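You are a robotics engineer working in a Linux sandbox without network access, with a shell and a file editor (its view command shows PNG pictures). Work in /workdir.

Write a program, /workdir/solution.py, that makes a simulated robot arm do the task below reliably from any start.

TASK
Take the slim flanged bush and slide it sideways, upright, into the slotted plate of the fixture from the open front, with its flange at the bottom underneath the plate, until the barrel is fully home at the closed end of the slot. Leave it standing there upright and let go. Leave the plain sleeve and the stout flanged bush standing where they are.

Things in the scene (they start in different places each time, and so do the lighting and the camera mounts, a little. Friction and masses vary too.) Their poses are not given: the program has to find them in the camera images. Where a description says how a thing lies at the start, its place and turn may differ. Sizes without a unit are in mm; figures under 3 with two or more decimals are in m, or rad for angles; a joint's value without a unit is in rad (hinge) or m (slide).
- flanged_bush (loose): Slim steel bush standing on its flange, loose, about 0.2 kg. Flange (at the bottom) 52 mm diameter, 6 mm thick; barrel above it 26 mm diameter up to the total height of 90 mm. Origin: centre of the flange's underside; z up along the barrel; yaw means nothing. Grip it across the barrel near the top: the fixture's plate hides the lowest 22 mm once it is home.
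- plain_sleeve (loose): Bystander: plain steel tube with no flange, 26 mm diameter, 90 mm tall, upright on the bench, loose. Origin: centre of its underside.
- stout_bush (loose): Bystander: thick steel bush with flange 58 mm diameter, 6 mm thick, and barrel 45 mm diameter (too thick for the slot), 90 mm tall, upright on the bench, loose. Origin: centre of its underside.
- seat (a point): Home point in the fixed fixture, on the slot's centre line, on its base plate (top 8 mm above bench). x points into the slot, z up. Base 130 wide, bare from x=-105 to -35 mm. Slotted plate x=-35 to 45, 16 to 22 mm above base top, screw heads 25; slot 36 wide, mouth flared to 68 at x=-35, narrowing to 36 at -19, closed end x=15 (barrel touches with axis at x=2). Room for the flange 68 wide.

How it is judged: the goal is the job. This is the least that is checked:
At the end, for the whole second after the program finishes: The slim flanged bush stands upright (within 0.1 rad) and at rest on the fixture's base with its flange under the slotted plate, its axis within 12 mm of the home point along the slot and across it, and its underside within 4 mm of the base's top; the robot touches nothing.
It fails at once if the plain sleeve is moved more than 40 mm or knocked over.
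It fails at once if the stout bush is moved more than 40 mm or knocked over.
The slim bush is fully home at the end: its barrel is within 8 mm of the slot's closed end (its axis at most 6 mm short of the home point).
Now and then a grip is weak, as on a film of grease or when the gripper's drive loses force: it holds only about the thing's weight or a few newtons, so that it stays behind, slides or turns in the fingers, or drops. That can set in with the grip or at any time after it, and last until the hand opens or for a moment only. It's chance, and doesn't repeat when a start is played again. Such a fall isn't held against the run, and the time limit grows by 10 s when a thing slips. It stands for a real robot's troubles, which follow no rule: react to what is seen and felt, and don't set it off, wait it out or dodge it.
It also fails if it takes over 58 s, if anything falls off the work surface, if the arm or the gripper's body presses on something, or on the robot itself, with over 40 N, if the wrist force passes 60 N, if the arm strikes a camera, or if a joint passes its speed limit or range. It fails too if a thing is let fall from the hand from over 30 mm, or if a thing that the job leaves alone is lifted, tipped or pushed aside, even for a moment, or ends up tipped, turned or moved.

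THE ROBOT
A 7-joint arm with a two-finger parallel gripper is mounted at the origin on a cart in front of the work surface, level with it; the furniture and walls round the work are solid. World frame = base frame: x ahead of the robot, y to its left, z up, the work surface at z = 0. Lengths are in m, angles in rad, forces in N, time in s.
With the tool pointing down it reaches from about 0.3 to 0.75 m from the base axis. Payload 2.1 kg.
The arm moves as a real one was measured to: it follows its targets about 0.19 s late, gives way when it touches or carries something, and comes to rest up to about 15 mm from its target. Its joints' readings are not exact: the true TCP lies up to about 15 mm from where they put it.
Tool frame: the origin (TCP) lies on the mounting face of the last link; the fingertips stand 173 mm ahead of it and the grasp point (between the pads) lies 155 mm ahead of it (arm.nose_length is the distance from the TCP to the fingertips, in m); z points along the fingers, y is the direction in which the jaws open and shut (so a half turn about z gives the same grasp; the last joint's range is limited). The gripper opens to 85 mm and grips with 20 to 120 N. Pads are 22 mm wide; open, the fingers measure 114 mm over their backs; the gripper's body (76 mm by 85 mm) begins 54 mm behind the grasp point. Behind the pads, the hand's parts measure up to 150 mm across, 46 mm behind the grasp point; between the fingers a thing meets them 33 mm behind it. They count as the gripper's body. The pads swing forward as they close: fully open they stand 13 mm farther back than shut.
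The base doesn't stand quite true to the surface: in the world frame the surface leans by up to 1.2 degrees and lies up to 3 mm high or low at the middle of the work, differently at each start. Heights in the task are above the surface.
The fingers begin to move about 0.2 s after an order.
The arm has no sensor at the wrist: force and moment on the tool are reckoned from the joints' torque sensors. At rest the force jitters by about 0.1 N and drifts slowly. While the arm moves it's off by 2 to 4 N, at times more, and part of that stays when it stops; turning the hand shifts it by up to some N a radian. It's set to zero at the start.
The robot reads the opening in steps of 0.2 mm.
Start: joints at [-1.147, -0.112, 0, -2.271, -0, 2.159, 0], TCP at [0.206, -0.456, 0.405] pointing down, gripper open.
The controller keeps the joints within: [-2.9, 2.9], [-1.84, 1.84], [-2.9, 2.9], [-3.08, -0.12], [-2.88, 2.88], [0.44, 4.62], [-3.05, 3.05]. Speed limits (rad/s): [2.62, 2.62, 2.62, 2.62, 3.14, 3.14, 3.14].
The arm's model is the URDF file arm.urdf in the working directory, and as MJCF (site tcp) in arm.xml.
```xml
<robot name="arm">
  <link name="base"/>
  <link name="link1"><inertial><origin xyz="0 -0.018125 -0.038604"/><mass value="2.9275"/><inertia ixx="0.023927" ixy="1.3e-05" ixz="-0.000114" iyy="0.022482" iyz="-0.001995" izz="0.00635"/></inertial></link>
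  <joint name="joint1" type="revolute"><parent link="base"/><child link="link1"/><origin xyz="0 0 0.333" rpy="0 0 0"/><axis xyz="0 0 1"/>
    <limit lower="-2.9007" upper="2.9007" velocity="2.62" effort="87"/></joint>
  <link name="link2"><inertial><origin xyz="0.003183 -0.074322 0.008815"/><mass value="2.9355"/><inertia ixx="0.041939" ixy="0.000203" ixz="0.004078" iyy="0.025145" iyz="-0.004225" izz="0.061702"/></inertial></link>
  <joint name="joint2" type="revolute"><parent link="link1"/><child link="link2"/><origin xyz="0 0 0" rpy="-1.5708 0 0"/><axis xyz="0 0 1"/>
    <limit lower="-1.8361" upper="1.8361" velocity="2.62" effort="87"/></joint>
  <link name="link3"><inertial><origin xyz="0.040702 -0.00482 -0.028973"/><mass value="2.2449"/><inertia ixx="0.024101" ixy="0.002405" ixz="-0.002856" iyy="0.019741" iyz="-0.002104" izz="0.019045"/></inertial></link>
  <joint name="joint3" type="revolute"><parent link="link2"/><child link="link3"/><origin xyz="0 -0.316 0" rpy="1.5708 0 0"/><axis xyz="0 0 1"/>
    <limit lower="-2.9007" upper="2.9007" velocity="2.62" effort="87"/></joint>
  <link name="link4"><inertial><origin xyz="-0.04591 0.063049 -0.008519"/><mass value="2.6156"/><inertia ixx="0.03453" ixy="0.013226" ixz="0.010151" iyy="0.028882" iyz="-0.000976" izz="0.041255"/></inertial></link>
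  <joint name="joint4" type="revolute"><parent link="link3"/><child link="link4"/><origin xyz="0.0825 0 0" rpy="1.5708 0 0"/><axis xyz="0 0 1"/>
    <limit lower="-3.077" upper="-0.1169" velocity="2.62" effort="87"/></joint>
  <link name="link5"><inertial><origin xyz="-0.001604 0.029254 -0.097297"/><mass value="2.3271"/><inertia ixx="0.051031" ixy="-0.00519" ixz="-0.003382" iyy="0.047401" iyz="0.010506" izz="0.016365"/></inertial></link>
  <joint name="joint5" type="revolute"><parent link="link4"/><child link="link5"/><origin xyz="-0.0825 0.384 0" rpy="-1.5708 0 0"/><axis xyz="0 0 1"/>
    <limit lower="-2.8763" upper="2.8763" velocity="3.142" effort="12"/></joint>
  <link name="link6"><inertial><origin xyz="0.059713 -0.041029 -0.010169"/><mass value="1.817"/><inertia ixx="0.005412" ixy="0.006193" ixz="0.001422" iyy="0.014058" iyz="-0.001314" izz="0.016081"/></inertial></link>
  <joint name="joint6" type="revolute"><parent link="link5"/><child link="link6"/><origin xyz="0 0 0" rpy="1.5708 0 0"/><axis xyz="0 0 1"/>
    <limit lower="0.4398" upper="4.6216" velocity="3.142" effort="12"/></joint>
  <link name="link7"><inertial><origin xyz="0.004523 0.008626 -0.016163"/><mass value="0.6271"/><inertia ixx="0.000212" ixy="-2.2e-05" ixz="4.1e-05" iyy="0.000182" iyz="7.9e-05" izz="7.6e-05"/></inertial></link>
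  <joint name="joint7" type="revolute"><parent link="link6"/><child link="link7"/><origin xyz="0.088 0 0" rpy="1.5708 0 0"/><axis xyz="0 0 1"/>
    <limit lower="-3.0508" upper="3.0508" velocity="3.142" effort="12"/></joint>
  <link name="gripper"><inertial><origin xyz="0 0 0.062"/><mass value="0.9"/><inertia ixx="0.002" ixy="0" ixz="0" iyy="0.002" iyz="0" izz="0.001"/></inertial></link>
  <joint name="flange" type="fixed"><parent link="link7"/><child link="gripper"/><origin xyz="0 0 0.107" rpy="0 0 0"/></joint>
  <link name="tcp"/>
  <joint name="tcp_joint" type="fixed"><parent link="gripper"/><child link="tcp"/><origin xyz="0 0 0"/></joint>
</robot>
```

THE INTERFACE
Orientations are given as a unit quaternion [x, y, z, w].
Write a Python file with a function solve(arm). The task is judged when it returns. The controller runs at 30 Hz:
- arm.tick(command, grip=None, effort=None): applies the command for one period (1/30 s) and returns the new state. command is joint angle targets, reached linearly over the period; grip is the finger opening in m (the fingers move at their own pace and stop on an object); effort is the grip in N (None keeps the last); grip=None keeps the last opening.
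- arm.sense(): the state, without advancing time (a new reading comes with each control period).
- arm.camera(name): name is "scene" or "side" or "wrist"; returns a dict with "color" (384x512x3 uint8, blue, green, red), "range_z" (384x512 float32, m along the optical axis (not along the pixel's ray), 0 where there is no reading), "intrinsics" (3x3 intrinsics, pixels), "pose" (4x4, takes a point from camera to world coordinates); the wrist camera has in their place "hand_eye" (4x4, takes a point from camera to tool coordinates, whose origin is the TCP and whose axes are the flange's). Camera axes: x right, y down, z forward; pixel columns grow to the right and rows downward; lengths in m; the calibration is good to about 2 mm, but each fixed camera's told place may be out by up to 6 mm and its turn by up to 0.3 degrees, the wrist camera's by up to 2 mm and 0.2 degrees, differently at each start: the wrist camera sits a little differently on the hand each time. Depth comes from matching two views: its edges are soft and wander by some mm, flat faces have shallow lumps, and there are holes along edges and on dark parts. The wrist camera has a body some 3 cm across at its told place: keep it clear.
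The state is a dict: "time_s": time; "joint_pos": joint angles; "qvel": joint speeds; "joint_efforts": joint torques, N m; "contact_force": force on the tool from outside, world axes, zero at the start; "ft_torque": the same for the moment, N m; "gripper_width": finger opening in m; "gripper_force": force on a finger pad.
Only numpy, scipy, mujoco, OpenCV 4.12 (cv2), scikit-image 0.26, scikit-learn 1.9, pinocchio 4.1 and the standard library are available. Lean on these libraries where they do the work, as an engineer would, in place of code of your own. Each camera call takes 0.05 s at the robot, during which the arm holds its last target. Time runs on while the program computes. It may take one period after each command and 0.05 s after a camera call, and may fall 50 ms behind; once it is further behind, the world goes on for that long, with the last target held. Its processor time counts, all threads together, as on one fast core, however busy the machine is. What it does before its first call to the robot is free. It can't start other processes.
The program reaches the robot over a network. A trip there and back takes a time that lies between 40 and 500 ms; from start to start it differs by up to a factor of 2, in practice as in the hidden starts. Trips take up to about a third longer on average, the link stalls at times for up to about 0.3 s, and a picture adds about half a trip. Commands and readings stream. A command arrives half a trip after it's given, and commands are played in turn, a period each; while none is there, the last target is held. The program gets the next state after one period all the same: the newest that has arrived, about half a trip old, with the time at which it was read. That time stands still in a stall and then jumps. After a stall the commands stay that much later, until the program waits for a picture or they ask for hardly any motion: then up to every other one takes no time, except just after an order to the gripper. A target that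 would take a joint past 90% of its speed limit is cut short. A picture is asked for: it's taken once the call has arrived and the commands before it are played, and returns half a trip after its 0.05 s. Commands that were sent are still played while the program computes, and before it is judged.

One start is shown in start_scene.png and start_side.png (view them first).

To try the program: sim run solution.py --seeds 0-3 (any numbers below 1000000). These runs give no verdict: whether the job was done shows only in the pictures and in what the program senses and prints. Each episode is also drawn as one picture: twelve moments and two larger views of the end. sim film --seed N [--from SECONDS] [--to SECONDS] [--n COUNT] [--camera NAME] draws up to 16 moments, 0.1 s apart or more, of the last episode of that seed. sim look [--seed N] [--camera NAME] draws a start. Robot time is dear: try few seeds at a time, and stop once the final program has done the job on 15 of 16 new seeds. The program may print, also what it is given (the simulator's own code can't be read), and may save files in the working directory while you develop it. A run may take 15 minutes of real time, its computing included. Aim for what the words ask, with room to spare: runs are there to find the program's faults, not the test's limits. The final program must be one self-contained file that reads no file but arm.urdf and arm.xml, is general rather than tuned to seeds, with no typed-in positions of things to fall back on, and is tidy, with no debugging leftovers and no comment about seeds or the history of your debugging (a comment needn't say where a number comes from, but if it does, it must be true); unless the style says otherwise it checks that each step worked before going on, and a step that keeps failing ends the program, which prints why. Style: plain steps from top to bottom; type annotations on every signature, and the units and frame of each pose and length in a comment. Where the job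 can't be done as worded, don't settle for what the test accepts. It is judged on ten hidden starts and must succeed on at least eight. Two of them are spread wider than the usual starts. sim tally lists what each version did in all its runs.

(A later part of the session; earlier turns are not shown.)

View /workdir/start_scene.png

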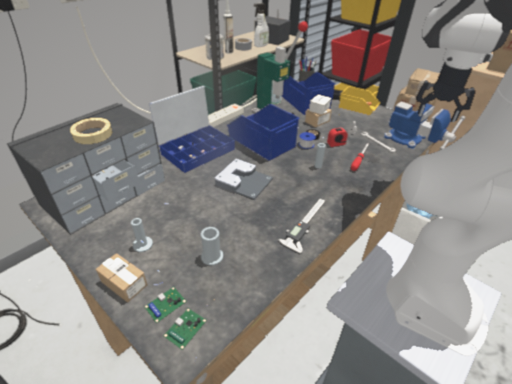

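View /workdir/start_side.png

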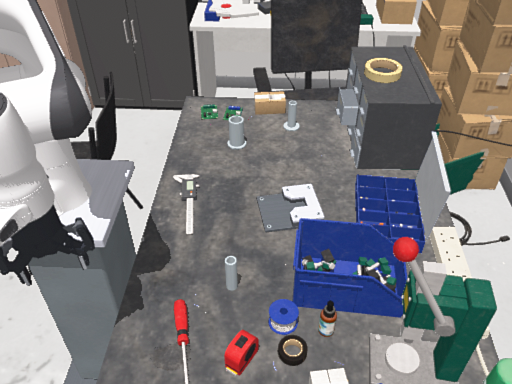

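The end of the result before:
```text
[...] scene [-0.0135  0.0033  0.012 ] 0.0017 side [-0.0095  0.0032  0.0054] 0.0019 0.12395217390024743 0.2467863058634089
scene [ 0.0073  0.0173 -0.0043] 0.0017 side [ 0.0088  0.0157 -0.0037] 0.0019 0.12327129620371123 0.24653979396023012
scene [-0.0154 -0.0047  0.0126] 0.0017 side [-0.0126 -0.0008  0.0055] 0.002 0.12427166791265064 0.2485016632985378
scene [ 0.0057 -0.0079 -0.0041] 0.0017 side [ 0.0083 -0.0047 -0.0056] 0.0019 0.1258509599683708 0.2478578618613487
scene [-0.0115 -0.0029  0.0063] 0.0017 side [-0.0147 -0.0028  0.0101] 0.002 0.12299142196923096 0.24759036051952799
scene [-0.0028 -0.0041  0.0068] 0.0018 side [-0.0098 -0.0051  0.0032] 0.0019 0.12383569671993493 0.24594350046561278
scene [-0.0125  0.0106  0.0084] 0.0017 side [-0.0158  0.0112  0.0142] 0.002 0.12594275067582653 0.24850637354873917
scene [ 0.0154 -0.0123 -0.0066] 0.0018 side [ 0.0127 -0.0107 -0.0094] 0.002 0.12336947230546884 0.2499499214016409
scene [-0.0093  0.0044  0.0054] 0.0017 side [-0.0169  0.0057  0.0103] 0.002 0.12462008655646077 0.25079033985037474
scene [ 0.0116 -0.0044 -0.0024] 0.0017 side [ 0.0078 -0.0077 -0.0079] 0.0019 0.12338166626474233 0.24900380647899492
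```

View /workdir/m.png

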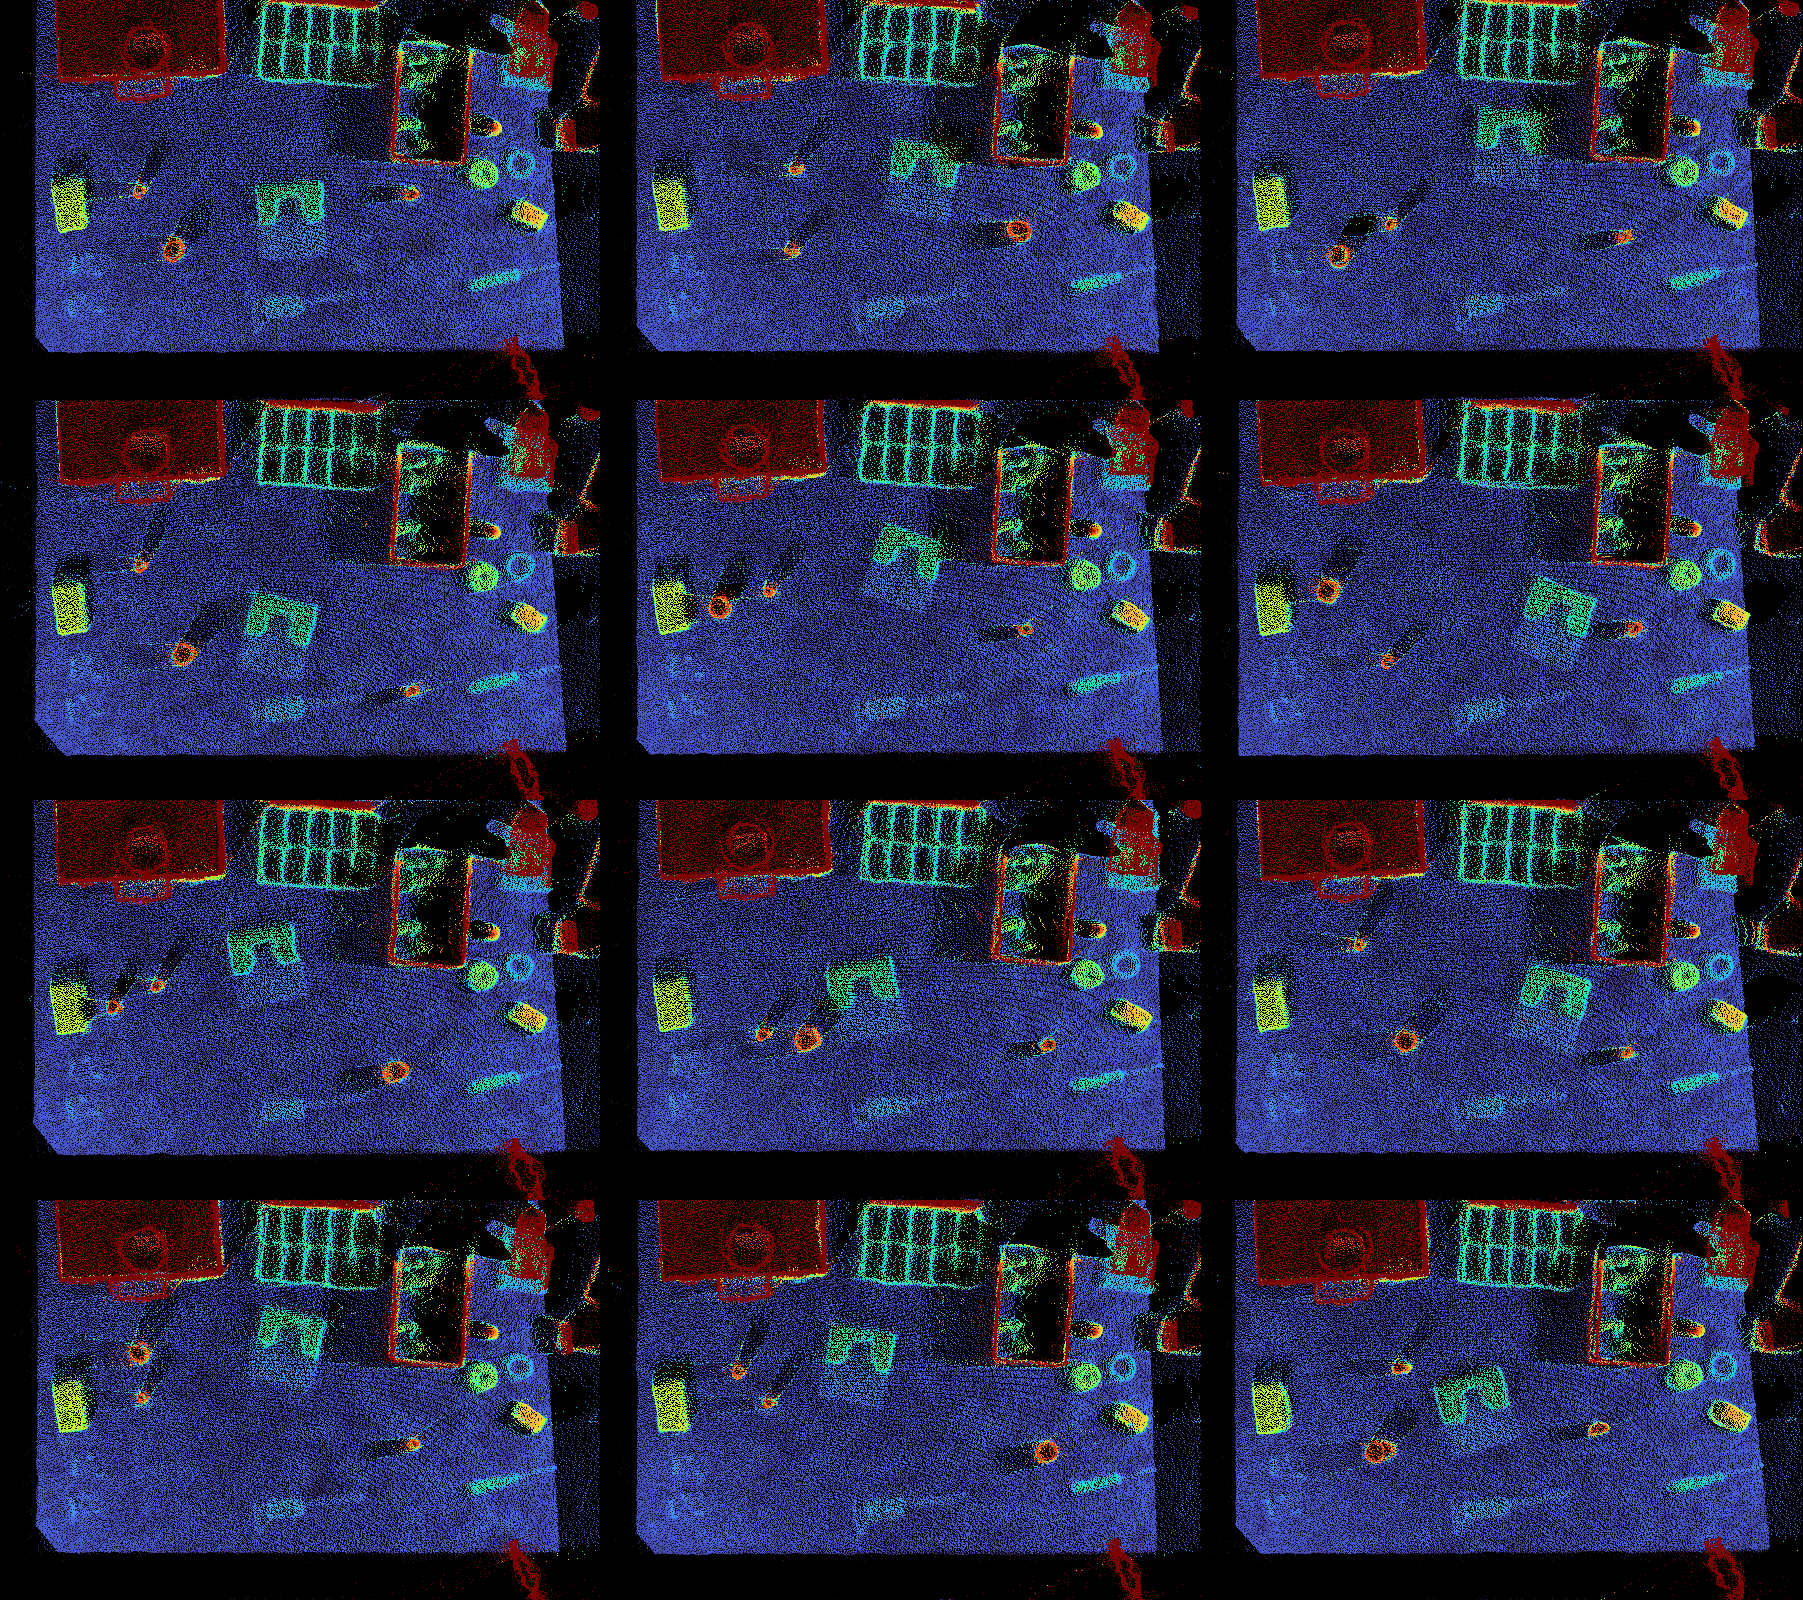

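```bash
cd /workdir; cat > fake.py <<'E'
import numpy as np, mujoco, pickle
from collections import deque
class Fake:
    nose_length=.1734
    def __init__(s,q,p,lag=4):
        s.m=mujoco.MjModel.from_xml_path('arm.xml');m=s.m;m.opt.gravity[:]=0;m.opt.timestep=1/600
        m.dof_frictionloss[:]=p[:7];m.dof_solimp[:,:2]=.9999;m.dof_solref[:,0]=.004;s.d=mujoco.MjData(m);s.d.qpos[:]=q;s.c=q.copy();s.p=p
        s.buf=deque([q.copy()]*(lag+1),lag+1);s.t=0;mujoco.mj_forward(m,s.d)
    def sense(s): return dict(joint_pos=s.buf[0],time_s=s.t,contact_force=np.zeros(3),gripper_width=.085,gripper_force=0,qvel=(s.buf[1]-s.buf[0])*30)
    def tick(s,c,grip=None,effort=None):
        p=s.p;J=np.zeros((6,7));mujoco.mj_jacSite(s.m,s.d,J[:3],J[3:],0)
        K=J.T@np.diag([p[7]*750]*3+[15*p[8]]*3)@J+np.diag([40,30,50,25,35,25,10.])
        B=p[9]*J.T@np.diag([37.]*3+[2]*3)@J+p[10]*np.diag([4,6,5,5,3,2,1.])
        for i in range(20):
            s.d.qfrc_applied[:]=K@(s.c+(c-s.c)*(i+1)/20-s.d.qpos)-B@s.d.qvel;mujoco.mj_step(s.m,s.d)
        s.c=np.array(c);s.buf.append(s.d.qpos.copy());s.t+=1/30;return s.sense()
if __name__=='__main__':
    from scipy.optimize import least_squares
    log,_=pickle.load(open('data/c1.pkl','rb'))
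    def res(p):
        a=Fake(log[0][1]['joint_pos'],p,3);r=[];t=0
        for q,s in log:
            if s['time_s']-t>.2:
                for i in range(8):a.tick(a.c)
            t=s['time_s'];r.append(a.tick(q)['joint_pos']-s['joint_pos'])
        return np.ravel(r)*1e3
    o=least_squares(res,[1,1,1,1,.5,.4,.3,1,1,1,1],bounds=(.01,5),diff_step=.02,loss='soft_l1',max_nfev=15)
    print(o.x.round(2),np.median(abs(o.fun.reshape(-1,7)),0));np.save('data/p.npy',o.x)
E
time python fake.py
```

```text
[0.53 1.07 0.54 0.51 0.5  0.88 0.3  0.64 1.28 2.42 2.45] [1.7273199  3.05888202 0.37139149 2.70268526 0.00444958 2.25368919
 1.23117658]

real	0m34.693s
user	0m36.976s
sys	0m0.152s
```

```bash
cd /workdir; cat > solution.py <<'E'
"""Slide the slim flanged bush into the fixture's slot and leave it standing there.

Units: m, rad, N, s throughout. A pose is a 4x4 matrix that takes points from
its own frame to the frame named in its comment. The frames:
  world  the robot's base frame as the joint readings and the wrist camera give it
  map    x, y as the fixed cameras give them (up to 3 cm from world), z above the bench
  hand   the tool's axes with the origin at the grasp point between the pads
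  bench  origin on the work surface, z along its normal; fitted for each picture
  seat   origin at the home point on the fixture's base, x into the slot, z up
  bush   origin in the middle of the flange's underside, z up the barrel
"""
from collections import deque
from typing import Any, Callable, Iterator, NamedTuple, Optional, Sequence

import cv2
import mujoco
import numpy as np
from scipy import ndimage
from scipy.optimize import least_squares
from scipy.spatial import cKDTree
from scipy.spatial.transform import Rotation
from scipy.special import expit
from skimage.graph import route_through_array

Array = np.ndarray

# The slim bush (m, bush frame).
BARREL_RADIUS = 0.013
FLANGE_RADIUS = 0.026
FLANGE_TOP = 0.006
BUSH_TOP = 0.090
GRIP_HEIGHT = 0.072

# The fixture (m, seat frame, except that BASE_TOP is above the bench).
BASE_TOP = 0.008
PLATE_TOP = 0.022
BASE_OUTLINE = np.array([[-0.105, -0.065], [0.045, -0.065], [0.045, 0.065], [-0.105, 0.065]])
PLATE_HALF = np.array([[0.045, 0.065], [-0.035, 0.065], [-0.035, 0.034], [-0.019, 0.018], [0.015, 0.018]])
PLATE_OUTLINE = np.vstack([PLATE_HALF, PLATE_HALF[::-1] * [1, -1]])
ENTRY_X = -0.075       # the bush's axis where it is lowered in front of the slot
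TOUCH_X = 0.002        # the bush's axis when the barrel touches the closed end
SLIDE_HEIGHT = 0.004   # the flange's underside while it slides in

# The hand and how it moves.
PERIOD = 1 / 30        # s
GRASP_POINT = 0.155    # m along the tool's z from the TCP
OPENING = 0.075        # m between the pads when not gripping
GRIP_FORCE = 80.0      # N
HOVER_HEIGHT = 0.20    # m, world z of the grasp point while looking
CARRY_HEIGHT = 0.050   # m from the bench up to the carried flange
REACH = (0.30, 0.80)   # m from the base axis
ATTEMPTS = 4

# The grid that maps of the bench are drawn on (m; map or bench frame).
CELL = 0.004
GRID_CORNER = np.array([0.15, -0.66])
GRID_SHAPE = (190, 330)

UP = np.array([0.0, 0.0, 1.0])


class Setback(Exception):
    """A step did not work; letting go and gripping afresh may mend it."""


class Failure(Exception):
    """The job cannot go on."""


# ---------------------------------------------------------------- geometry

def make_pose(origin: Array, up: Array, yaw: float = 0.0) -> Array:
    """The pose at `origin` (m) with z along `up` and x heading `yaw` (rad), in their frame."""
    z = up / np.linalg.norm(up)
    y = np.cross(z, [np.cos(yaw), np.sin(yaw), 0.0])
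    y /= np.linalg.norm(y)
    return np.vstack([np.column_stack([np.cross(y, z), y, z, origin]), [0, 0, 0, 1]])


def out_of(pose: Array, points: Any) -> Array:
    """Take points (m) from the pose's own frame to the frame the pose is given in."""
    return np.asarray(points) @ pose[:3, :3].T + pose[:3, 3]


def into(pose: Array, points: Array) -> Array:
    """Take points (m) from the frame the pose is given in to the pose's own frame."""
    return (points - pose[:3, 3]) @ pose[:3, :3]


def heading(vector: Array) -> float:
    """The direction (rad) of a vector about z."""
    return float(np.arctan2(vector[1], vector[0]))


def radius(points: Array) -> Array:
    """The distance (m) of points from their frame's z axis."""
    return np.hypot(points[..., 0], points[..., 1])


def lean(first: Array, second: Array) -> float:
    """The angle (rad) between the lines of the z axes of two poses in one frame."""
    return float(np.arccos(min(1.0, abs(first[:3, 2] @ second[:3, 2]))))


def cells(points: Array) -> tuple[Array, Array]:
    """The grid's rows and columns under points (m, the grid's frame)."""
    index = np.rint((points[..., :2] - GRID_CORNER) / CELL).astype(int)
    return tuple(np.clip(index, 0, np.array(GRID_SHAPE) - 1).T)


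def count_map(points: Array) -> Array:
    """The number of points (m, the grid's frame) over each cell of the grid."""
    flat = np.ravel_multi_index(cells(points), GRID_SHAPE)
    return np.bincount(flat, minlength=np.prod(GRID_SHAPE)).reshape(GRID_SHAPE)


CELL_XY = np.moveaxis(np.indices(GRID_SHAPE), 0, -1) * CELL + GRID_CORNER  # m, the grid's frame
IN_REACH = (radius(CELL_XY) > REACH[0]) & (radius(CELL_XY) < REACH[1])


# ------------------------------------------------------------------ motion

class Hand:
    """Moves the grasp point in the world frame, trimming out the arm's sag and friction."""

    LAG = 10                                          # periods from a command to its reading
    TRIM_GAIN = 2.0                                   # 1/s
    TRIM_LIMIT = np.array([0.015] * 3 + [0.04] * 3)   # m and rad, world axes

    def __init__(self, arm: Any) -> None:
        self.arm = arm
        self.model = mujoco.MjModel.from_xml_path("arm.xml")
        self.data = mujoco.MjData(self.model)
        self.state = arm.sense()
        self.command = np.array(self.state["joint_pos"])
        start = self.pose()
        # The goal in the world frame: grasp point (m), direction of the hand's -z, yaw (rad).
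        self.point, self.up, self.yaw = start[:3, 3], -start[:3, 2], heading(start[:3, 0])
        self.recent = deque([start] * self.LAG, self.LAG)   # goal poses, world frame
        self.trim = np.zeros(6)                             # m and rad, world axes
        self.opening = OPENING

    def forward(self, joints: Array) -> Array:
        """The hand's pose (world frame) at the given joint angles (rad)."""
        self.data.qpos[:] = joints
        mujoco.mj_kinematics(self.model, self.data)
        mujoco.mj_comPos(self.model, self.data)
        pose = np.eye(4)
        pose[:3, :3] = self.data.site("tcp").xmat.reshape(3, 3)
        pose[:3, 3] = self.data.site("tcp").xpos + GRASP_POINT * pose[:3, 2]
        return pose

    def inverse(self, goal: Array) -> Array:
        """Joint angles (rad) for a pose of the hand (world frame); joint 3 stays put."""
        joints = self.command.copy()
        jacobian = np.zeros((6, 7))
        for _ in range(3):
            pose = self.forward(joints)
            mujoco.mj_jac(self.model, self.data, jacobian[:3], jacobian[3:],
                          pose[:3, 3].copy(), self.model.body("gripper").id)
            jacobian[:, 2] = 0
            damped = jacobian @ jacobian.T + 1e-4 * np.eye(6)
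            joints += jacobian.T @ np.linalg.solve(damped, self.offset(goal, pose))
        joints = self.command + np.clip(joints - self.command, -2.0 * PERIOD, 2.0 * PERIOD)
        return np.clip(joints, *(self.model.jnt_range + [0.05, -0.05]).T)

    @staticmethod
    def offset(goal: Array, pose: Array) -> Array:
        """The shift (m) and rotation vector (rad) from `pose` to `goal`, world axes."""
        turn = Rotation.from_matrix(goal[:3, :3] @ pose[:3, :3].T)
        return np.r_[goal[:3, 3] - pose[:3, 3], turn.as_rotvec()]

    def pose(self) -> Array:
        """The hand's pose (world frame) by the newest joint readings."""
        return self.forward(self.state["joint_pos"])

    def force(self) -> Array:
        """The newest force on the tool (N, world axes)."""
        return np.array(self.state["contact_force"])

    def tick(self, trimming: bool = True) -> None:
        """Command the goal for one period; the trim learns only while the goal moves slowly."""
        goal = hand_pose(self.point, self.up, self.yaw)
        self.recent.append(goal.copy())
        if trimming:
            moved = self.offset(goal, self.recent[0]) / ([0.02] * 3 + [0.05] * 3)
            calm = np.exp(-moved @ moved)
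            error = self.offset(self.recent[0], self.pose())
            self.trim += self.TRIM_GAIN * PERIOD * (calm * error - (1 - calm) * self.trim / 2)
            self.trim = np.clip(self.trim, -self.TRIM_LIMIT, self.TRIM_LIMIT)
        goal[:3, 3] += self.trim[:3]
        goal[:3, :3] = Rotation.from_rotvec(self.trim[3:]).as_matrix() @ goal[:3, :3]
        self.command = self.inverse(goal)
        self.state = self.arm.tick(self.command, grip=self.opening, effort=GRIP_FORCE)

    def move(self, path: Any, speed: float, up: Optional[Array] = None, yaw: Optional[float] = None,
             stop: Optional[Callable[[], bool]] = None) -> bool:
        """Go to a point or along several (m, world frame) at a mean `speed` (m/s), turning to
        `up` and `yaw` (rad) on the way. Returns False if `stop` cut the move short."""
        path = np.vstack([self.point, path])
        along = np.r_[0, np.cumsum(np.linalg.norm(np.diff(path, axis=0), axis=1))]
        first_up, first_yaw = self.up, self.yaw
        tip = np.zeros(3) if up is None else up - first_up
        turn = 0.0 if yaw is None else yaw - first_yaw
        duration = max(along[-1] / speed, 2.2 * np.sqrt(along[-1]), abs(turn), 3 * np.linalg.norm(tip), 0.2)
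        for phase in np.linspace(0, np.pi, int(duration / PERIOD) + 2)[1:]:
            share = (1 - np.cos(phase)) / 2
            self.point = np.array([np.interp(share * along[-1], along, axis) for axis in path.T])
            self.up, self.yaw = first_up + share * tip, first_yaw + share * turn
            self.tick()
            if stop is not None and stop():
                return False
        return True

    def settle(self, tolerance: float = np.inf, timeout: float = 1.5) -> None:
        """Wait, at most `timeout` (s), until the arm rests within `tolerance` (m) of the goal."""
        for count in range(int(timeout / PERIOD)):
            self.tick()
            near = np.linalg.norm(self.pose()[:3, 3] - self.point) < tolerance
            if count >= self.LAG and near and np.abs(self.state["qvel"]).max() < 0.025:
                return

    def grip(self, opening: float) -> None:
        """Send the fingers to `opening` (m) and wait until they have moved and stopped."""
        self.opening = opening
        first = last = self.state["gripper_width"]
        moved_at = self.state["time_s"]
        for _ in range(int(2.5 / PERIOD)):
            self.tick(trimming=False)
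            width = self.state["gripper_width"]
            if abs(width - last) > 0.0005:
                last, moved_at = width, self.state["time_s"]
            stopped = abs(width - first) > 0.005 and self.state["time_s"] - moved_at > 0.2
            if stopped or abs(width - opening) < 0.003:
                return

    def holds_barrel(self) -> bool:
        """Whether the fingers squeeze something as thick as the slim barrel."""
        return (abs(self.state["gripper_width"] - 2 * BARREL_RADIUS) < 0.005
                and self.state["gripper_force"] > GRIP_FORCE / 8)

    def guard(self, limit: float, holding: bool = False) -> Callable[[], bool]:
        """A stop for `move`: the force changes by `limit` (N) or, if `holding`, the grip fails."""
        before = self.force()
        return lambda: np.linalg.norm(self.force() - before) > limit or (holding and not self.holds_barrel())


def hand_pose(point: Array, up: Array, yaw: float) -> Array:
    """The pose (world frame) of a hand at `point` (m) that points against `up`, at `yaw` (rad)."""
    return make_pose(point, up, yaw) @ np.diag([1.0, -1.0, -1.0, 1.0])


# -------------------------------------------------------------- perception

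class View(NamedTuple):
    """One picture from the wrist camera; all in the world frame, m."""
    points: Array   # what is seen, without the fingers
    eye: Array      # the camera's place
    hand: Array     # the hand's pose
    bench: Array    # the bench's pose


def unproject(picture: dict, stride: int) -> tuple[Array, Array]:
    """Every `stride`th pixel's point (m, camera frame), and which of them have a reading."""
    depth = picture["range_z"][::stride, ::stride]
    (fx, _, cx), (_, fy, cy), _ = picture["intrinsics"]
    rows, columns = np.indices(depth.shape) * stride
    return np.dstack([(columns - cx) / fx * depth, (rows - cy) / fy * depth, depth]), depth > 0


def fit_bench(points: Array, roughness: float) -> Array:
    """The bench's pose in the points' frame: the plane near z = 0 that has many points
    within `roughness` (m) of it and few below it."""
    points = points[np.abs(points[:, 2]) < 0.04]
    if len(points) < 1000:
        raise Failure("the bench is not in the picture")
    random = np.random.default_rng(0)
    points = random.choice(points, 2000)
    terms, z = np.c_[points[:, :2], np.ones(len(points))], points[:, 2]
    triples = random.integers(len(points), size=(150, 3))
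    heights = z - (np.linalg.pinv(terms[triples]) @ z[triples, None])[..., 0] @ terms.T
    height = heights[np.argmax((np.abs(heights) < roughness).sum(1) - 3 * (heights < -roughness).sum(1))]
    for _ in range(3):
        flat = np.abs(height) < roughness
        plane = np.linalg.lstsq(terms[flat], z[flat], rcond=None)[0]
        height = z - terms @ plane
    return make_pose(plane[2] * UP, np.r_[-plane[:2], 1.0])


def survey(hand: Hand) -> Array:
    """What the two fixed cameras see on the bench: points (m, map frame)."""
    clouds = []
    for name in ("scene", "side"):
        picture = hand.arm.camera(name)
        points, valid = unproject(picture, 1)
        points = out_of(np.array(picture["pose"]), points[valid])
        points = points[((points[:, :2] > CELL_XY[0, 0]) & (points[:, :2] < CELL_XY[-1, -1])).all(1)]
        points = into(fit_bench(points[IN_REACH[cells(points)]], 0.004), points)
        clouds.append(points[(points[:, 2] > -0.01) & (points[:, 2] < 0.35)])
    cloud = np.vstack(clouds)
    own_hand = (radius(cloud - hand.point) < 0.12) & (cloud[:, 2] > hand.point[2] - 0.06)
    return cloud[~own_hand]


def look(hand: Hand) -> View:
    """Take a picture with the wrist camera; the arm must be at rest."""
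    picture = hand.arm.camera("wrist")
    hand.tick(trimming=False)
    camera = np.array(picture["hand_eye"])
    camera[2, 3] -= GRASP_POINT                       # the camera's pose, hand frame
    points, valid = unproject(picture, 2)
    points = out_of(camera, points)
    x, y, z = np.moveaxis(points, -1, 0)
    fingers = valid & (z < 0.021) & (np.abs(x) < 0.03) & (np.abs(y) > hand.state["gripper_width"] / 2 + 0.001)
    valid &= ~ndimage.binary_dilation(fingers, iterations=4)
    pose = hand.pose()
    points = out_of(pose, points[valid])
    return View(points, out_of(pose, camera[:3, 3]), pose, fit_bench(points, 0.002))


def find_posts(cloud: Array) -> list[Array]:
    """The feet (m, map frame) of free-standing things as tall as the bush, likeliest first."""
    tall = cloud[cloud[:, 2] > 0.062]
    density = ndimage.gaussian_filter(count_map(tall[tall[:, 2] < 0.105]).astype(float), 0.014 / CELL)
    peaks = (density == ndimage.maximum_filter(density, 11)) & (density > 0.05) & IN_REACH
    low = cloud[cloud[:, 2] < 0.012]
    ranked = []
    for peak in CELL_XY[peaks]:
        distance = radius(tall[:, :2] - peak)
        body = tall[distance < 0.035]
        if len(body) < max(8, 0.8 * np.sum(distance < 0.05)):
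            continue
        if not 0.075 < np.percentile(body[:, 2], 90) < 0.105:
            continue
        foot = np.r_[body[:, :2].mean(0), 0.0]
        distance = radius(low - foot)
        skirt, around = low[distance < FLANGE_RADIUS, 2], low[np.abs(distance - 0.042) < 0.008, 2]
        step = np.median(skirt) - np.median(around) if len(skirt) and len(around) else 0.0
        stout = np.median(radius(body - foot)) > BARREL_RADIUS + 0.002
        ranked.append(((stout, -step), foot))
    return [foot for _, foot in sorted(ranked, key=lambda entry: entry[0])]


def match_seat(cloud: Array, yaws: Array) -> Array:
    """The seat's rough pose in the cloud's frame (m; z above the bench), trying `yaws` (rad)."""
    layers = ((-0.004, 0.004), (0.004, 0.013), (0.023, 0.037))   # bench, base, plate
    shares = np.dstack([count_map(cloud[(cloud[:, 2] > low) & (cloud[:, 2] < high)]) for low, high in layers])
    seen = count_map(cloud)[..., None]
    evidence = ((2 * shares - seen) / np.maximum(seen, 1)).astype(np.float32)
    half = 36                                                    # cells from a template's middle to its edge
    best_score, best = 0.0, None
    for yaw in yaws:
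        turn = make_pose(np.zeros(3), UP, yaw)[:2, :2]
        base, plate = (cv2.fillPoly(np.zeros((2 * half + 1,) * 2, np.float32),
                                    [np.rint(outline @ turn.T / CELL + half).astype(np.int32)], 1.0).T
                       for outline in (BASE_OUTLINE, PLATE_OUTLINE))
        template = np.dstack([cv2.dilate(base, np.ones((7, 7))) - base, np.clip(base - plate, 0, 1), 2 * plate])
        scores = np.pad(cv2.matchTemplate(evidence, template / template.sum(), cv2.TM_CCORR), half) * IN_REACH
        cell = np.unravel_index(scores.argmax(), GRID_SHAPE)
        if scores[cell] > best_score:
            best_score, best = scores[cell], make_pose(np.r_[CELL_XY[cell], BASE_TOP], UP, yaw)
    if best_score < 0.15:
        raise Failure("the fixture is not to be seen")
    return best


def plate_distance_table() -> Array:
    """Distance (m) inward from the plate's outline, for each mm of seat x, y from -100 to 100 mm."""
    outline = (PLATE_OUTLINE * 1000).astype(np.float32)
    span = range(-100, 101)
    return np.array([[cv2.pointPolygonTest(outline, (x, y), True) for y in span] for x in span]) / 1000


PLATE_DISTANCE = plate_distance_table()


def fit_seat(view: View, guess: Array) -> Optional[Array]:
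    """The seat's pose (world frame) from the plate's outline, starting at the pose `guess`."""
    start = into(view.bench, guess[:3, 3])
    guess = view.bench @ make_pose(np.r_[start[:2], BASE_TOP], UP, heading(guess[:3, 0]))
    points, eye = into(guess, view.points), into(guess, view.eye)
    points = points[points[:, 2] < PLATE_TOP + 0.006]
    on_plate = points[:, 2] > PLATE_TOP - 0.006
    # Where each pixel's ray passes the level of the plate's top (m, guessed seat frame).
    hits = eye + (points - eye) * ((PLATE_TOP - eye[2]) / (points[:, 2] - eye[2]))[:, None]

    def shifted(change: Array) -> Array:
        return make_pose(np.r_[change[:2], 0.0], UP, change[2])

    def inside(change: Array, chosen: Any) -> Array:
        index = into(shifted(change), hits[chosen])[:, :2] * 1000 + 100
        return ndimage.map_coordinates(PLATE_DISTANCE, index.T, order=1, mode="nearest")

    def mismatch(change: Array, chosen: Array, blur: float) -> Array:
        return expit(inside(change, chosen) / blur) - on_plate[chosen]

    change = np.zeros(3)                                         # x, y (m) and yaw (rad)
    for blur in (0.004, 0.001):
        edge = np.flatnonzero(np.abs(inside(change, slice(None))) < 4 * blur)
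        if len(edge) < 300:
            return None
        edge = edge[::1 + len(edge) // 2000]
        fit = least_squares(mismatch, change, x_scale=[1, 1, 20], ftol=1e-3, args=(edge, blur))
        change = fit.x
    return guess @ shifted(change) if np.mean(np.abs(fit.fun) > 0.8) < 0.08 else None


def fit_bush(view: View, guess: Array) -> Optional[Array]:
    """The slim bush's pose (world frame) near the pose `guess`, or None if what is there
    lacks its barrel or its flange."""

    def shifted(change: Array) -> Array:
        axis = np.r_[change[3:], 1.0] / np.linalg.norm(np.r_[change[3:], 1.0])
        return make_pose(change[:3] + BUSH_TOP * (UP - axis), axis)

    def gaps(points: Array) -> Array:
        """Distances (m) of points in the bush frame from the barrel, its rim and the flange."""
        r, z = radius(points), points[:, 2]
        return np.array([np.hypot(r - BARREL_RADIUS, z - np.clip(z, FLANGE_TOP, BUSH_TOP)),
                         np.hypot(r - np.clip(r, BARREL_RADIUS - 0.004, BARREL_RADIUS), z - BUSH_TOP),
                         np.hypot(r - np.clip(r, BARREL_RADIUS, FLANGE_RADIUS), z - FLANGE_TOP)])

    def misfit(change: Array, points: Array) -> Array:
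        return gaps(into(shifted(change), points)).min(0)

    nearby = view.points[radius(into(guess, view.points)) < 0.06]
    nearby = nearby[into(view.bench, nearby)[:, 2] > 0.003]
    for band in (0.02, 0.005):
        points = into(guess, nearby)
        points = points[gaps(points).min(0) < band]
        if len(points) < 100:
            return None
        fit = least_squares(misfit, np.zeros(5), x_scale=[1, 1, 1, 15, 15], loss="cauchy", f_scale=band / 6,
                            ftol=1e-3, max_nfev=20, args=(points[::1 + len(points) // 1000],))
        guess = guess @ shifted(fit.x)
    points = into(guess, nearby)
    barrel, rim, _ = (gaps(points) < 0.002).sum(1)
    # Of the rays that would meet the flange and aren't blocked on their way, most must end on it.
    points, eye = into(guess, view.points), into(guess, view.eye)
    points = points[points[:, 2] < FLANGE_TOP + 0.006]
    hits = eye + (points - eye) * ((FLANGE_TOP - eye[2]) / (points[:, 2] - eye[2]))[:, None]
    flange = np.abs(points[np.abs(radius(hits) - 0.021) < 0.003, 2] - FLANGE_TOP) < 0.0025
    return guess if barrel > 50 and rim > 30 and len(flange) > 20 and flange.mean() > 0.6 else None


def find_standing_bush(view: View) -> Optional[Array]:
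    """The pose (world frame) of the slim bush if it stands somewhere in the view."""
    points = into(view.bench, view.points)
    tops = points[points[:, 2] > BUSH_TOP - 0.012]
    labels = ndimage.label(count_map(tops) > 0, np.ones((3, 3)))[0][cells(tops)]
    for label in np.flatnonzero(np.bincount(labels) > 60):
        top = tops[labels == label]
        level = np.percentile(top[:, 2], 80)
        middle = top[top[:, 2] > level - 0.006].mean(0)
        if level < BUSH_TOP + 0.025 and np.percentile(radius(top - middle), 80) < BARREL_RADIUS + 0.004:
            bush = fit_bush(view, view.bench @ make_pose(np.r_[middle[:2], level - BUSH_TOP], UP))
            if bush is not None:
                return bush
    return None


def find_held_bush(view: View) -> Optional[Array]:
    """The pose (world frame) of the slim bush if it is between the fingers."""
    points = into(view.hand, view.points)
    depths = points[radius(points) < BARREL_RADIUS + 0.008, 2]
    if len(depths) < 100:
        return None
    foot = out_of(view.hand, (np.percentile(depths, 10) + BUSH_TOP) * UP)
    return fit_bush(view, make_pose(foot, -view.hand[:3, 2]))


# ---------------------------------------------------------------- planning

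def roomiest_yaw(obstacles: Array, foot: Array, yaws: Array, preferred: float) -> float:
    """Of `yaws` (rad), the one that leaves the open hand room over a bush at `foot`, and
    is near `preferred`. `obstacles` and `foot` are in m, map frame."""
    # Fingers, knuckles, body and camera: middle x, half sizes in x and y (m, hand frame),
    # and the height above the bench (m) from which a thing is in their way.
    parts = ((0.0, 0.015, 0.055, 0.04), (0.0, 0.022, 0.075, 0.085),
             (0.0, 0.043, 0.043, 0.11), (-0.07, 0.02, 0.03, 0.16))
    nearby = obstacles - foot * [1, 1, 0]
    nearby = nearby[(radius(nearby) > 0.04) & (radius(nearby) < 0.14)]

    def merit(yaw: float) -> float:
        room = 0.035
        points = into(make_pose(np.zeros(3), UP, yaw), nearby)
        for middle, half_x, half_y, bottom in parts:
            outside = np.abs(points[points[:, 2] > bottom, :2] - [middle, 0]) - [half_x, half_y]
            room = outside.max(1).min(initial=room)
        return room - 0.004 * abs(yaw - preferred)

    yaws = heading(foot) + (yaws - heading(foot) + np.pi) % (2 * np.pi) - np.pi
    return float(max(yaws[np.abs(yaws - heading(foot)) < 2.5], key=merit))


def find_obstacles(cloud: Array) -> Array:
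    """The points (m, map frame) that stand above the fixture's base, without stray readings."""
    points = cloud[cloud[:, 2] > 0.02]
    distances, _ = cKDTree(points).query(points, k=5)
    return points[distances[:, -1] < 0.009]


def plan_carry(obstacles: Array, start: Array, end: Array) -> tuple[Array, float]:
    """A route (x, y in m, map frame) for the bush that keeps away from things it could hit or
    fall on, and the height (m above the bench) at which its flange must travel."""

    def room(above: float) -> Array:
        return ndimage.distance_transform_edt(count_map(obstacles[obstacles[:, 2] > above]) == 0) * CELL

    for_hand = room(0.14) - 0.05
    cost = 1 + (np.maximum(0.095 - np.minimum(room(0.0), for_hand), 0) / 0.02) ** 3 + 100 * ~IN_REACH
    steps, _ = route_through_array(cost, cells(start), cells(end), geometric=True)
    route = ndimage.gaussian_filter1d(CELL_XY[tuple(np.transpose(steps))], 5, axis=0, mode="nearest")
    for height in np.arange(CARRY_HEIGHT, 0.16, 0.02):
        clearance = room(height - 0.012)[cells(route)]
        if clearance.min() > min(FLANGE_RADIUS + 0.028, clearance[0] - 0.005):
            return route, float(height)
    raise Failure("there is no free way from the bush to the fixture")


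# ------------------------------------------------------------------- steps

def hover_and_look(hand: Hand, place: Array, yaw: float) -> View:
    """Look down on `place` (m, world frame) with the hand at `yaw` (rad)."""
    if hand.point[2] < HOVER_HEIGHT - 0.04:
        hand.move(hand.point + hand.up * (HOVER_HEIGHT - hand.point[2]), 0.2)
    hand.move(np.r_[place[:2] * min(1.0, 0.73 / radius(place)), HOVER_HEIGHT], 0.3, UP, yaw)
    hand.settle()
    return look(hand)


def measure_seat(hand: Hand, mapped: Array, yaw: float) -> Array:
    """The seat's pose (world frame) seen from above its `mapped` pose, the hand at `yaw` (rad)."""
    for _ in range(2):
        view = hover_and_look(hand, out_of(mapped, [-0.02, 0, 0]), yaw)
        rough = match_seat(into(view.bench, view.points), heading(mapped[:3, 0]) + np.linspace(-0.3, 0.3, 7))
        seat = fit_seat(view, view.bench @ rough)
        if seat is not None:
            return seat
    raise Failure("the wrist camera cannot make out the slotted plate")


def search_bush(hand: Hand, obstacles: Array, places: Sequence[Array], yaw: float) -> Optional[tuple[Array, Array]]:
    """Look at `places` (m, map frame) in turn, the hand as near `yaw` (rad) as there is room.
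    Returns the slim bush's pose (world frame) and the place nearest to it."""
    for place in places:
        view = hover_and_look(hand, place, grasp_yaw(obstacles, place, yaw))
        bush = find_standing_bush(view)
        if bush is not None:
            return bush, min(places, key=lambda other: radius(other - bush[:3, 3]))
    return None


def grasp_yaw(obstacles: Array, foot: Array, preferred: float) -> float:
    """The hand's yaw (rad) for gripping a bush at `foot` (m, map frame)."""
    return roomiest_yaw(obstacles, foot, preferred + np.radians(np.arange(0, 360, 15)), preferred)


def in_fixture(bush: Array, seat: Array) -> bool:
    """Whether the flange is at the plate's mouth or under it (poses in the world frame)."""
    x, y, z = into(seat, bush[:3, 3])
    return -0.066 < x < 0.02 and abs(y) < 0.02 and z < 0.013


def is_home(bush: Array, seat: Array) -> bool:
    """Whether the bush stands upright on the base at the closed end (poses in the world frame)."""
    x, y, z = into(seat, bush[:3, 3])
    return abs(x - TOUCH_X) < 0.004 and abs(y) < 0.008 and abs(z) < 0.003 and lean(bush, seat) < 0.07


def grasp(hand: Hand, bush: Array, up: Array, yaw: float) -> None:
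    """Grip the bush (pose in the world frame) near its top, coming down against `up` at `yaw` (rad)."""
    point = out_of(bush, GRIP_HEIGHT * UP)
    above = point + 0.055 * up
    detour = [np.r_[above[:2], hand.point[2]]] if radius(above - hand.point) > 0.04 else []
    hand.move(detour + [above], 0.15, up, yaw)
    if not hand.move(point, 0.07, stop=hand.guard(15.0)):
        raise Setback("the hand met something on its way down to the bush")
    hand.settle(0.002)
    bush = find_held_bush(look(hand))
    if bush is None:
        raise Setback("the bush is not between the fingers")
    point = out_of(bush, GRIP_HEIGHT * UP)
    if np.linalg.norm(point - hand.pose()[:3, 3]) > 0.0025:
        hand.move(point, 0.03)
        hand.settle(0.002)
    hand.grip(0.0)
    if not hand.holds_barrel():
        raise Setback("the fingers have no firm hold of the barrel")


def check_hold(hand: Hand) -> tuple[View, Array]:
    """A fresh view and the held bush's pose (world frame), if it still sits well in the fingers."""
    view = look(hand)
    bush = find_held_bush(view)
    if bush is None or not hand.holds_barrel():
        raise Setback("the bush is no longer held")
    shift = into(view.hand, out_of(bush, GRIP_HEIGHT * UP))
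    if np.abs(shift).max() > 0.01 or lean(bush, view.hand) > 0.08:
        raise Setback("the bush has slipped in the fingers")
    return view, bush


def carry(hand: Hand, obstacles: Array, foot: Array, seat: Array, shifts: Array, yaw: float) -> None:
    """Lift the bush from `foot` (m, world frame) and bring it over the front of the fixture, the
    hand at `yaw` (rad). `shifts` (m) lead from map to world at the bush and at the fixture."""
    entry = out_of(seat, [ENTRY_X, 0, -BASE_TOP])
    route, height = plan_carry(obstacles, foot - shifts[0], entry - shifts[1])
    path = np.c_[route + np.linspace(*shifts[:, :2], len(route)),
                 np.linspace(min(foot[2], entry[2] + 0.006), entry[2], len(route)) + height + GRIP_HEIGHT]
    if not hand.move(np.r_[hand.point[:2], path[0, 2]], 0.08, stop=hand.guard(20.0, holding=True)):
        raise Setback("the bush did not come up with the hand")
    hand.settle()
    check_hold(hand)
    end = entry + (height + GRIP_HEIGHT) * seat[:3, 2]
    if not hand.move([*path, end], 0.13, seat[:3, 2], yaw, stop=hand.guard(15.0, holding=True)):
        raise Setback("the bush met something on the way" if hand.holds_barrel() else "the grip failed on the way")
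    hand.settle()


def steer(hand: Hand, seat: Array, speed: float, *targets: Sequence[float]) -> None:
    pass


def observe(hand: Hand, seat: Array) -> tuple[Array, Array, Array]:
    """From one picture: the seat's pose (world frame), the held bush's foot (m, seat frame),
    and the way from that foot to the grasp point (m, world axes)."""
    view, bush = check_hold(hand)
    seen = fit_seat(view, seat)
    if seen is None:
        raise Setback("the slotted plate cannot be made out")
    return seen, into(seen, bush[:3, 3]), view.hand[:3, 3] - bush[:3, 3]


def line_up(hand: Hand, seat: Array) -> None:
    """Lower the held bush in front of the slot (`seat`: pose in the world frame) until the
    camera shows it on the centre line, with its flange level with the gap under the plate."""
    pass


def insert(hand: Hand, seat: Array) -> Array:
    """Lower the held bush in front of the slot, slide it to the closed end and stand it on the
    base. Takes and returns the seat's pose (world frame), measured anew on the way."""
    seat, foot, reach = observe(hand, seat)
    for _ in range(4):
        if abs(foot[1]) < 0.0025 and abs(foot[2] - SLIDE_HEIGHT) < 0.0025:
            break
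        x = ENTRY_X if foot[2] > 0.013 else foot[0]
        if not hand.move(out_of(seat, [x, 0, SLIDE_HEIGHT]) + reach, 0.05, seat[:3, 2],
                         stop=hand.guard(15.0, holding=True)):
            raise Setback("the bush caught or slipped while being lined up")
        hand.settle(0.0015)
        seat, foot, reach = observe(hand, seat)
    else:
        raise Setback("the bush will not line up with the slot")

    for overtravel in (0.002, 0.004, 0.007):
        if not hand.move(out_of(seat, [TOUCH_X + overtravel, 0, SLIDE_HEIGHT]) + reach, 0.028,
                         stop=hand.guard(18.0, holding=True)):
            raise Setback("the bush caught or slipped in the slot")
        hand.settle(0.001, timeout=0.7)
        seat, foot, reach = observe(hand, seat)
        if foot[0] > TOUCH_X - 0.002:
            break
    else:
        raise Setback("the bush stops short of the closed end")

    hand.move(hand.point - (SLIDE_HEIGHT + 0.002) * seat[:3, 2], 0.015, stop=hand.guard(8.0))
    hand.settle(0.001, timeout=0.6)
    return seat


def set_down(hand: Hand, seat: Array) -> None:
    """Stand a bush that is still in the fingers on whatever lies below (`seat`: pose, world frame)."""
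    hand.settle()
    if abs(hand.state["gripper_width"] - 2 * BARREL_RADIUS) > 0.008:
        return
    view = look(hand)
    bush = find_held_bush(view)
    if bush is None:
        bush = make_pose(out_of(view.hand, GRIP_HEIGHT * UP), hand.up)
    up = view.bench[:3, 2]
    righting = Rotation.align_vectors([up], [bush[:3, 2]])[0]
    over_base = cv2.pointPolygonTest(BASE_OUTLINE.astype(np.float32), tuple(into(seat, bush[:3, 3])[:2]), True) > -0.02
    drop = into(view.bench, bush[:3, 3])[2] - BASE_TOP * over_base
    point = bush[:3, 3] - drop * up + righting.apply(view.hand[:3, 3] - bush[:3, 3])
    hand.move(point, 0.05, righting.apply(-view.hand[:3, 2]), stop=hand.guard(10.0))
    hand.settle(0.002, timeout=0.7)


def let_go(hand: Hand) -> View:
    """Open the fingers, rise clear of the bush and look down."""
    hand.grip(OPENING)
    if hand.state["gripper_width"] < OPENING - 0.015:
        raise Failure("the fingers do not open")
    hand.move(hand.point + hand.up * max(0.0, HOVER_HEIGHT - 0.03 - hand.point[2]), 0.12)
    hand.settle()
    return look(hand)


def do_job(hand: Hand) -> None:
    """The whole job; raises Failure if it cannot be finished."""
    # 1. Map the bench with the fixed cameras.
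    cloud = survey(hand)
    obstacles = find_obstacles(cloud)
    mapped_seat = match_seat(cloud, np.radians(np.arange(0, 360, 12)))

    # 2. Measure the fixture. The jaws will open along the slot, so that a pad pushes the bush in.
    across = heading(mapped_seat[:3, 0]) + np.array([-np.pi / 2, np.pi / 2])
    slot_yaw = roomiest_yaw(obstacles, mapped_seat[:3, 3], across, hand.yaw)
    seat = measure_seat(hand, mapped_seat, slot_yaw)

    # 3. Tell the slim bush from the other two.
    found = search_bush(hand, obstacles, find_posts(cloud)[:4], slot_yaw)
    if found is None:
        raise Failure("no slim flanged bush stands on the bench")
    bush, mapped_foot = found
    obstacles = obstacles[radius(obstacles - mapped_foot) > 0.04]
    shifts = np.array([bush[:3, 3] - mapped_foot, seat[:3, 3] - mapped_seat[:3, 3]])

    for _ in range(ATTEMPTS):
        # 4. Grip it, carry it to the fixture and slide it home.
        try:
            if in_fixture(bush, seat):
                grasp(hand, bush, bush[:3, 2], slot_yaw)
            else:
                grasp(hand, bush, bush[:3, 2], grasp_yaw(obstacles, bush[:3, 3] - shifts[0], slot_yaw))
                carry(hand, obstacles, bush[:3, 3], seat, shifts, slot_yaw)
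            seat = insert(hand, seat)
        except Setback as setback:
            print(f"{hand.state['time_s']:.1f} s: {setback}; letting go to grip afresh")
            set_down(hand, seat)

        # 5. Let go and see where it stands.
        view = let_go(hand)
        bush = find_standing_bush(view)
        if bush is None:
            found = search_bush(hand, obstacles, find_posts(survey(hand))[:3], slot_yaw)
            if found is None:
                raise Failure("the slim bush no longer stands anywhere in sight")
            bush, view = found[0], look(hand)
        seen = fit_seat(view, seat) if in_fixture(bush, seat) else None
        if seen is not None and is_home(bush, seen):
            gap = TOUCH_X - into(seen, bush[:3, 3])[0]
            print(f"Done: the bush stands in the slot, {1000 * gap:.1f} mm from the closed end by the camera")
            return
    raise Failure(f"the bush is not home after {ATTEMPTS} attempts")


def solve(arm: Any) -> None:
    """Do the job, or print why it was given up."""
    try:
        do_job(Hand(arm))
    except Failure as failure:
        print(f"Stopped: {failure}")
E
cat > t1.py <<'E'
import os;os.environ['OMP_NUM_THREADS']='1'
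from solution import *
import pickle,glob,time
from fake import Fake
np.set_printoptions(precision=1,suppress=True,linewidth=200,floatmode='fixed')
q0=np.array([-1.147,-0.112,0,-2.271,0,2.159,0]);p=np.load('data/p.npy')
for f in sorted(glob.glob('data/c0*')):
    d=pickle.load(open(f,'rb'));a=Fake(q0,p);a.camera=lambda n:d[n];h=Hand(a);T=[time.process_time()]
    c=survey(h);T.append(time.process_time());o=find_obstacles(c);T.append(time.process_time());s=match_seat(c,np.radians(np.arange(0,360,12)));T.append(time.process_time());P=find_posts(c);T.append(time.process_time())
    print(s[:2,3]*1e3,round(np.degrees(heading(s[:3,0]))),*[x[:2]*1e3 for x in P],np.diff(T)*1e3,[plan_carry(o[radius(o-x)>.04],x,out_of(s,[ENTRY_X,0,0]))[1] for x in P[:2]],[round(grasp_yaw(o,x,-1.57),1) for x in P[:2]])
log,pics=pickle.load(open('data/c1.pkl','rb'))
for c in pics:
    a=Fake(q0,p);a.camera=lambda n:c;h=Hand(a);G=c['T'].copy();G[:3,3]+=.155*G[:3,2];h.pose=lambda:G
    t=time.process_time();v=look(h);b=find_standing_bush(v);print(c['n'],v.bench[:3,2]*1e3,None if b is None else (b[:3,3]*1e3,b[:3,2]*1e3,into(v.bench,b[:3,3])*1e3),time.process_time()-t)
    if 'fix' in c['n']:
        t=time.process_time();s=fit_seat(v,v.bench@match_seat(into(v.bench,v.points),np.linspace(-.3,.3,7)));print('   ',s[:3,3]*1e3,heading(s[:3,0]),time.process_time()-t)
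E
python t1.py
```

```text
[542.0  16.0] 0 [ 562.4 -221.4] [567.8 322.8] [ 695.2 -388.4] [452.5 251.1] [ 54.2  54.7 178.9  18.5] [0.05, 0.05] [-0.3, -1.6]
[618.0 -48.0] -12 [611.5 212.2] [ 688.0 -387.1] [448.6 220.8] [ 488.9 -234.6] [ 52.8  55.4 176.0  17.9] [0.05, 0.07] [-1.6, -1.6]
[686.0 -16.0] 0 [500.0 223.8] [ 693.8 -383.0] [ 475.5 -245.3] [438.6 323.4] [ 44.2  53.0 178.4  17.4] [0.05, 0.05] [-1.6, -1.8]
[506.0  40.0] -12 [ 368.8 -224.1] [ 687.9 -384.5] [619.3 320.1] [442.5 232.3] [ 52.6  57.7 179.2  17.7] [0.05, 0.09000000000000001] [-1.6, -1.6]
[642.0 -16.0] -24 [566.9 264.4] [ 490.2 -251.4] [ 687.2 -387.4] [534.2 360.1] [ 44.5  54.7 175.4  18.1] [0.05, 0.05] [-1.6, -1.6]
[ 530.0 -116.0] -24 [ 493.5 -267.4] [428.3 228.6] [ 692.4 -384.6] [568.9 345.9] [ 49.1  55.3 186.3  17.0] [0.05, 0.05] [-1.6, -1.6]
[650.0  76.0] 12 [533.7 373.7] [578.1 284.9] [ 681.8 -386.2] [ 404.9 -189.6] [ 49.7  57.8 189.7  19.0] [0.05, 0.05] [-1.6, -1.6]
[582.0  76.0] 12 [480.2 275.6] [ 459.4 -295.1] [ 689.1 -395.8] [471.2 187.1] [ 49.7  52.3 184.4  17.6] [0.05, 0.05] [-1.6, -1.6]
[ 562.0 -104.0] -12 [660.5 285.9] [ 445.1 -250.1] [ 685.8 -381.0] [466.5 191.4] [ 44.8  54.1 178.6  17.3] [0.05, 0.05] [0.0, -1.6]
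[682.0  20.0] -12 [555.5 314.4] [ 462.6 -226.8] [642.6 321.2] [ 42.9  55.5 178.3  16.8] [0.05, 0.05] [-0.3, -1.6]
[650.0  80.0] -12 [543.9 266.1] [ 369.6 -658.4] [ 685.8 -387.3] [604.6 326.8] [ 444.0 -290.3] [ 45.2  55.6 180.4  18.8] [0.05, 0.05] [-1.8, 0.0]
[558.0  56.0] 12 [613.6 203.0] [ 492.2 -195.5] [ 689.7 -389.4] [445.4 251.8] [ 44.9  58.1 176.8  17.5] [0.05, 0.05] [-1.6, -1.6]
bush [-36.1  18.6 999.2] None 0.008728651000000198
bush low [-35.3  17.5 999.2] None 0.008190184000000045
sleeve [-47.0  -0.3 998.9] None 0.02065360000000016
fix [-42.3  10.3 999.0] None 0.007826923999999735
    [548.4  10.8  12.7] 0.06868394598561296 0.05974990300000016
fix low [-42.1   7.8 999.1] None 0.008311464999999352
    [546.9  13.4  12.6] 0.07148831843915106 0.062425325999999615
fix back [-42.5   6.0 999.1] None 0.008312151999999351
    [544.9  14.3  13.4] 0.0741456070452962 0.06125305099999956
fix side [-44.7   4.3 999.0] None 0.007718720000000623
    [547.0  14.3  13.2] 0.07554956463444835 0.05912063199999995
```

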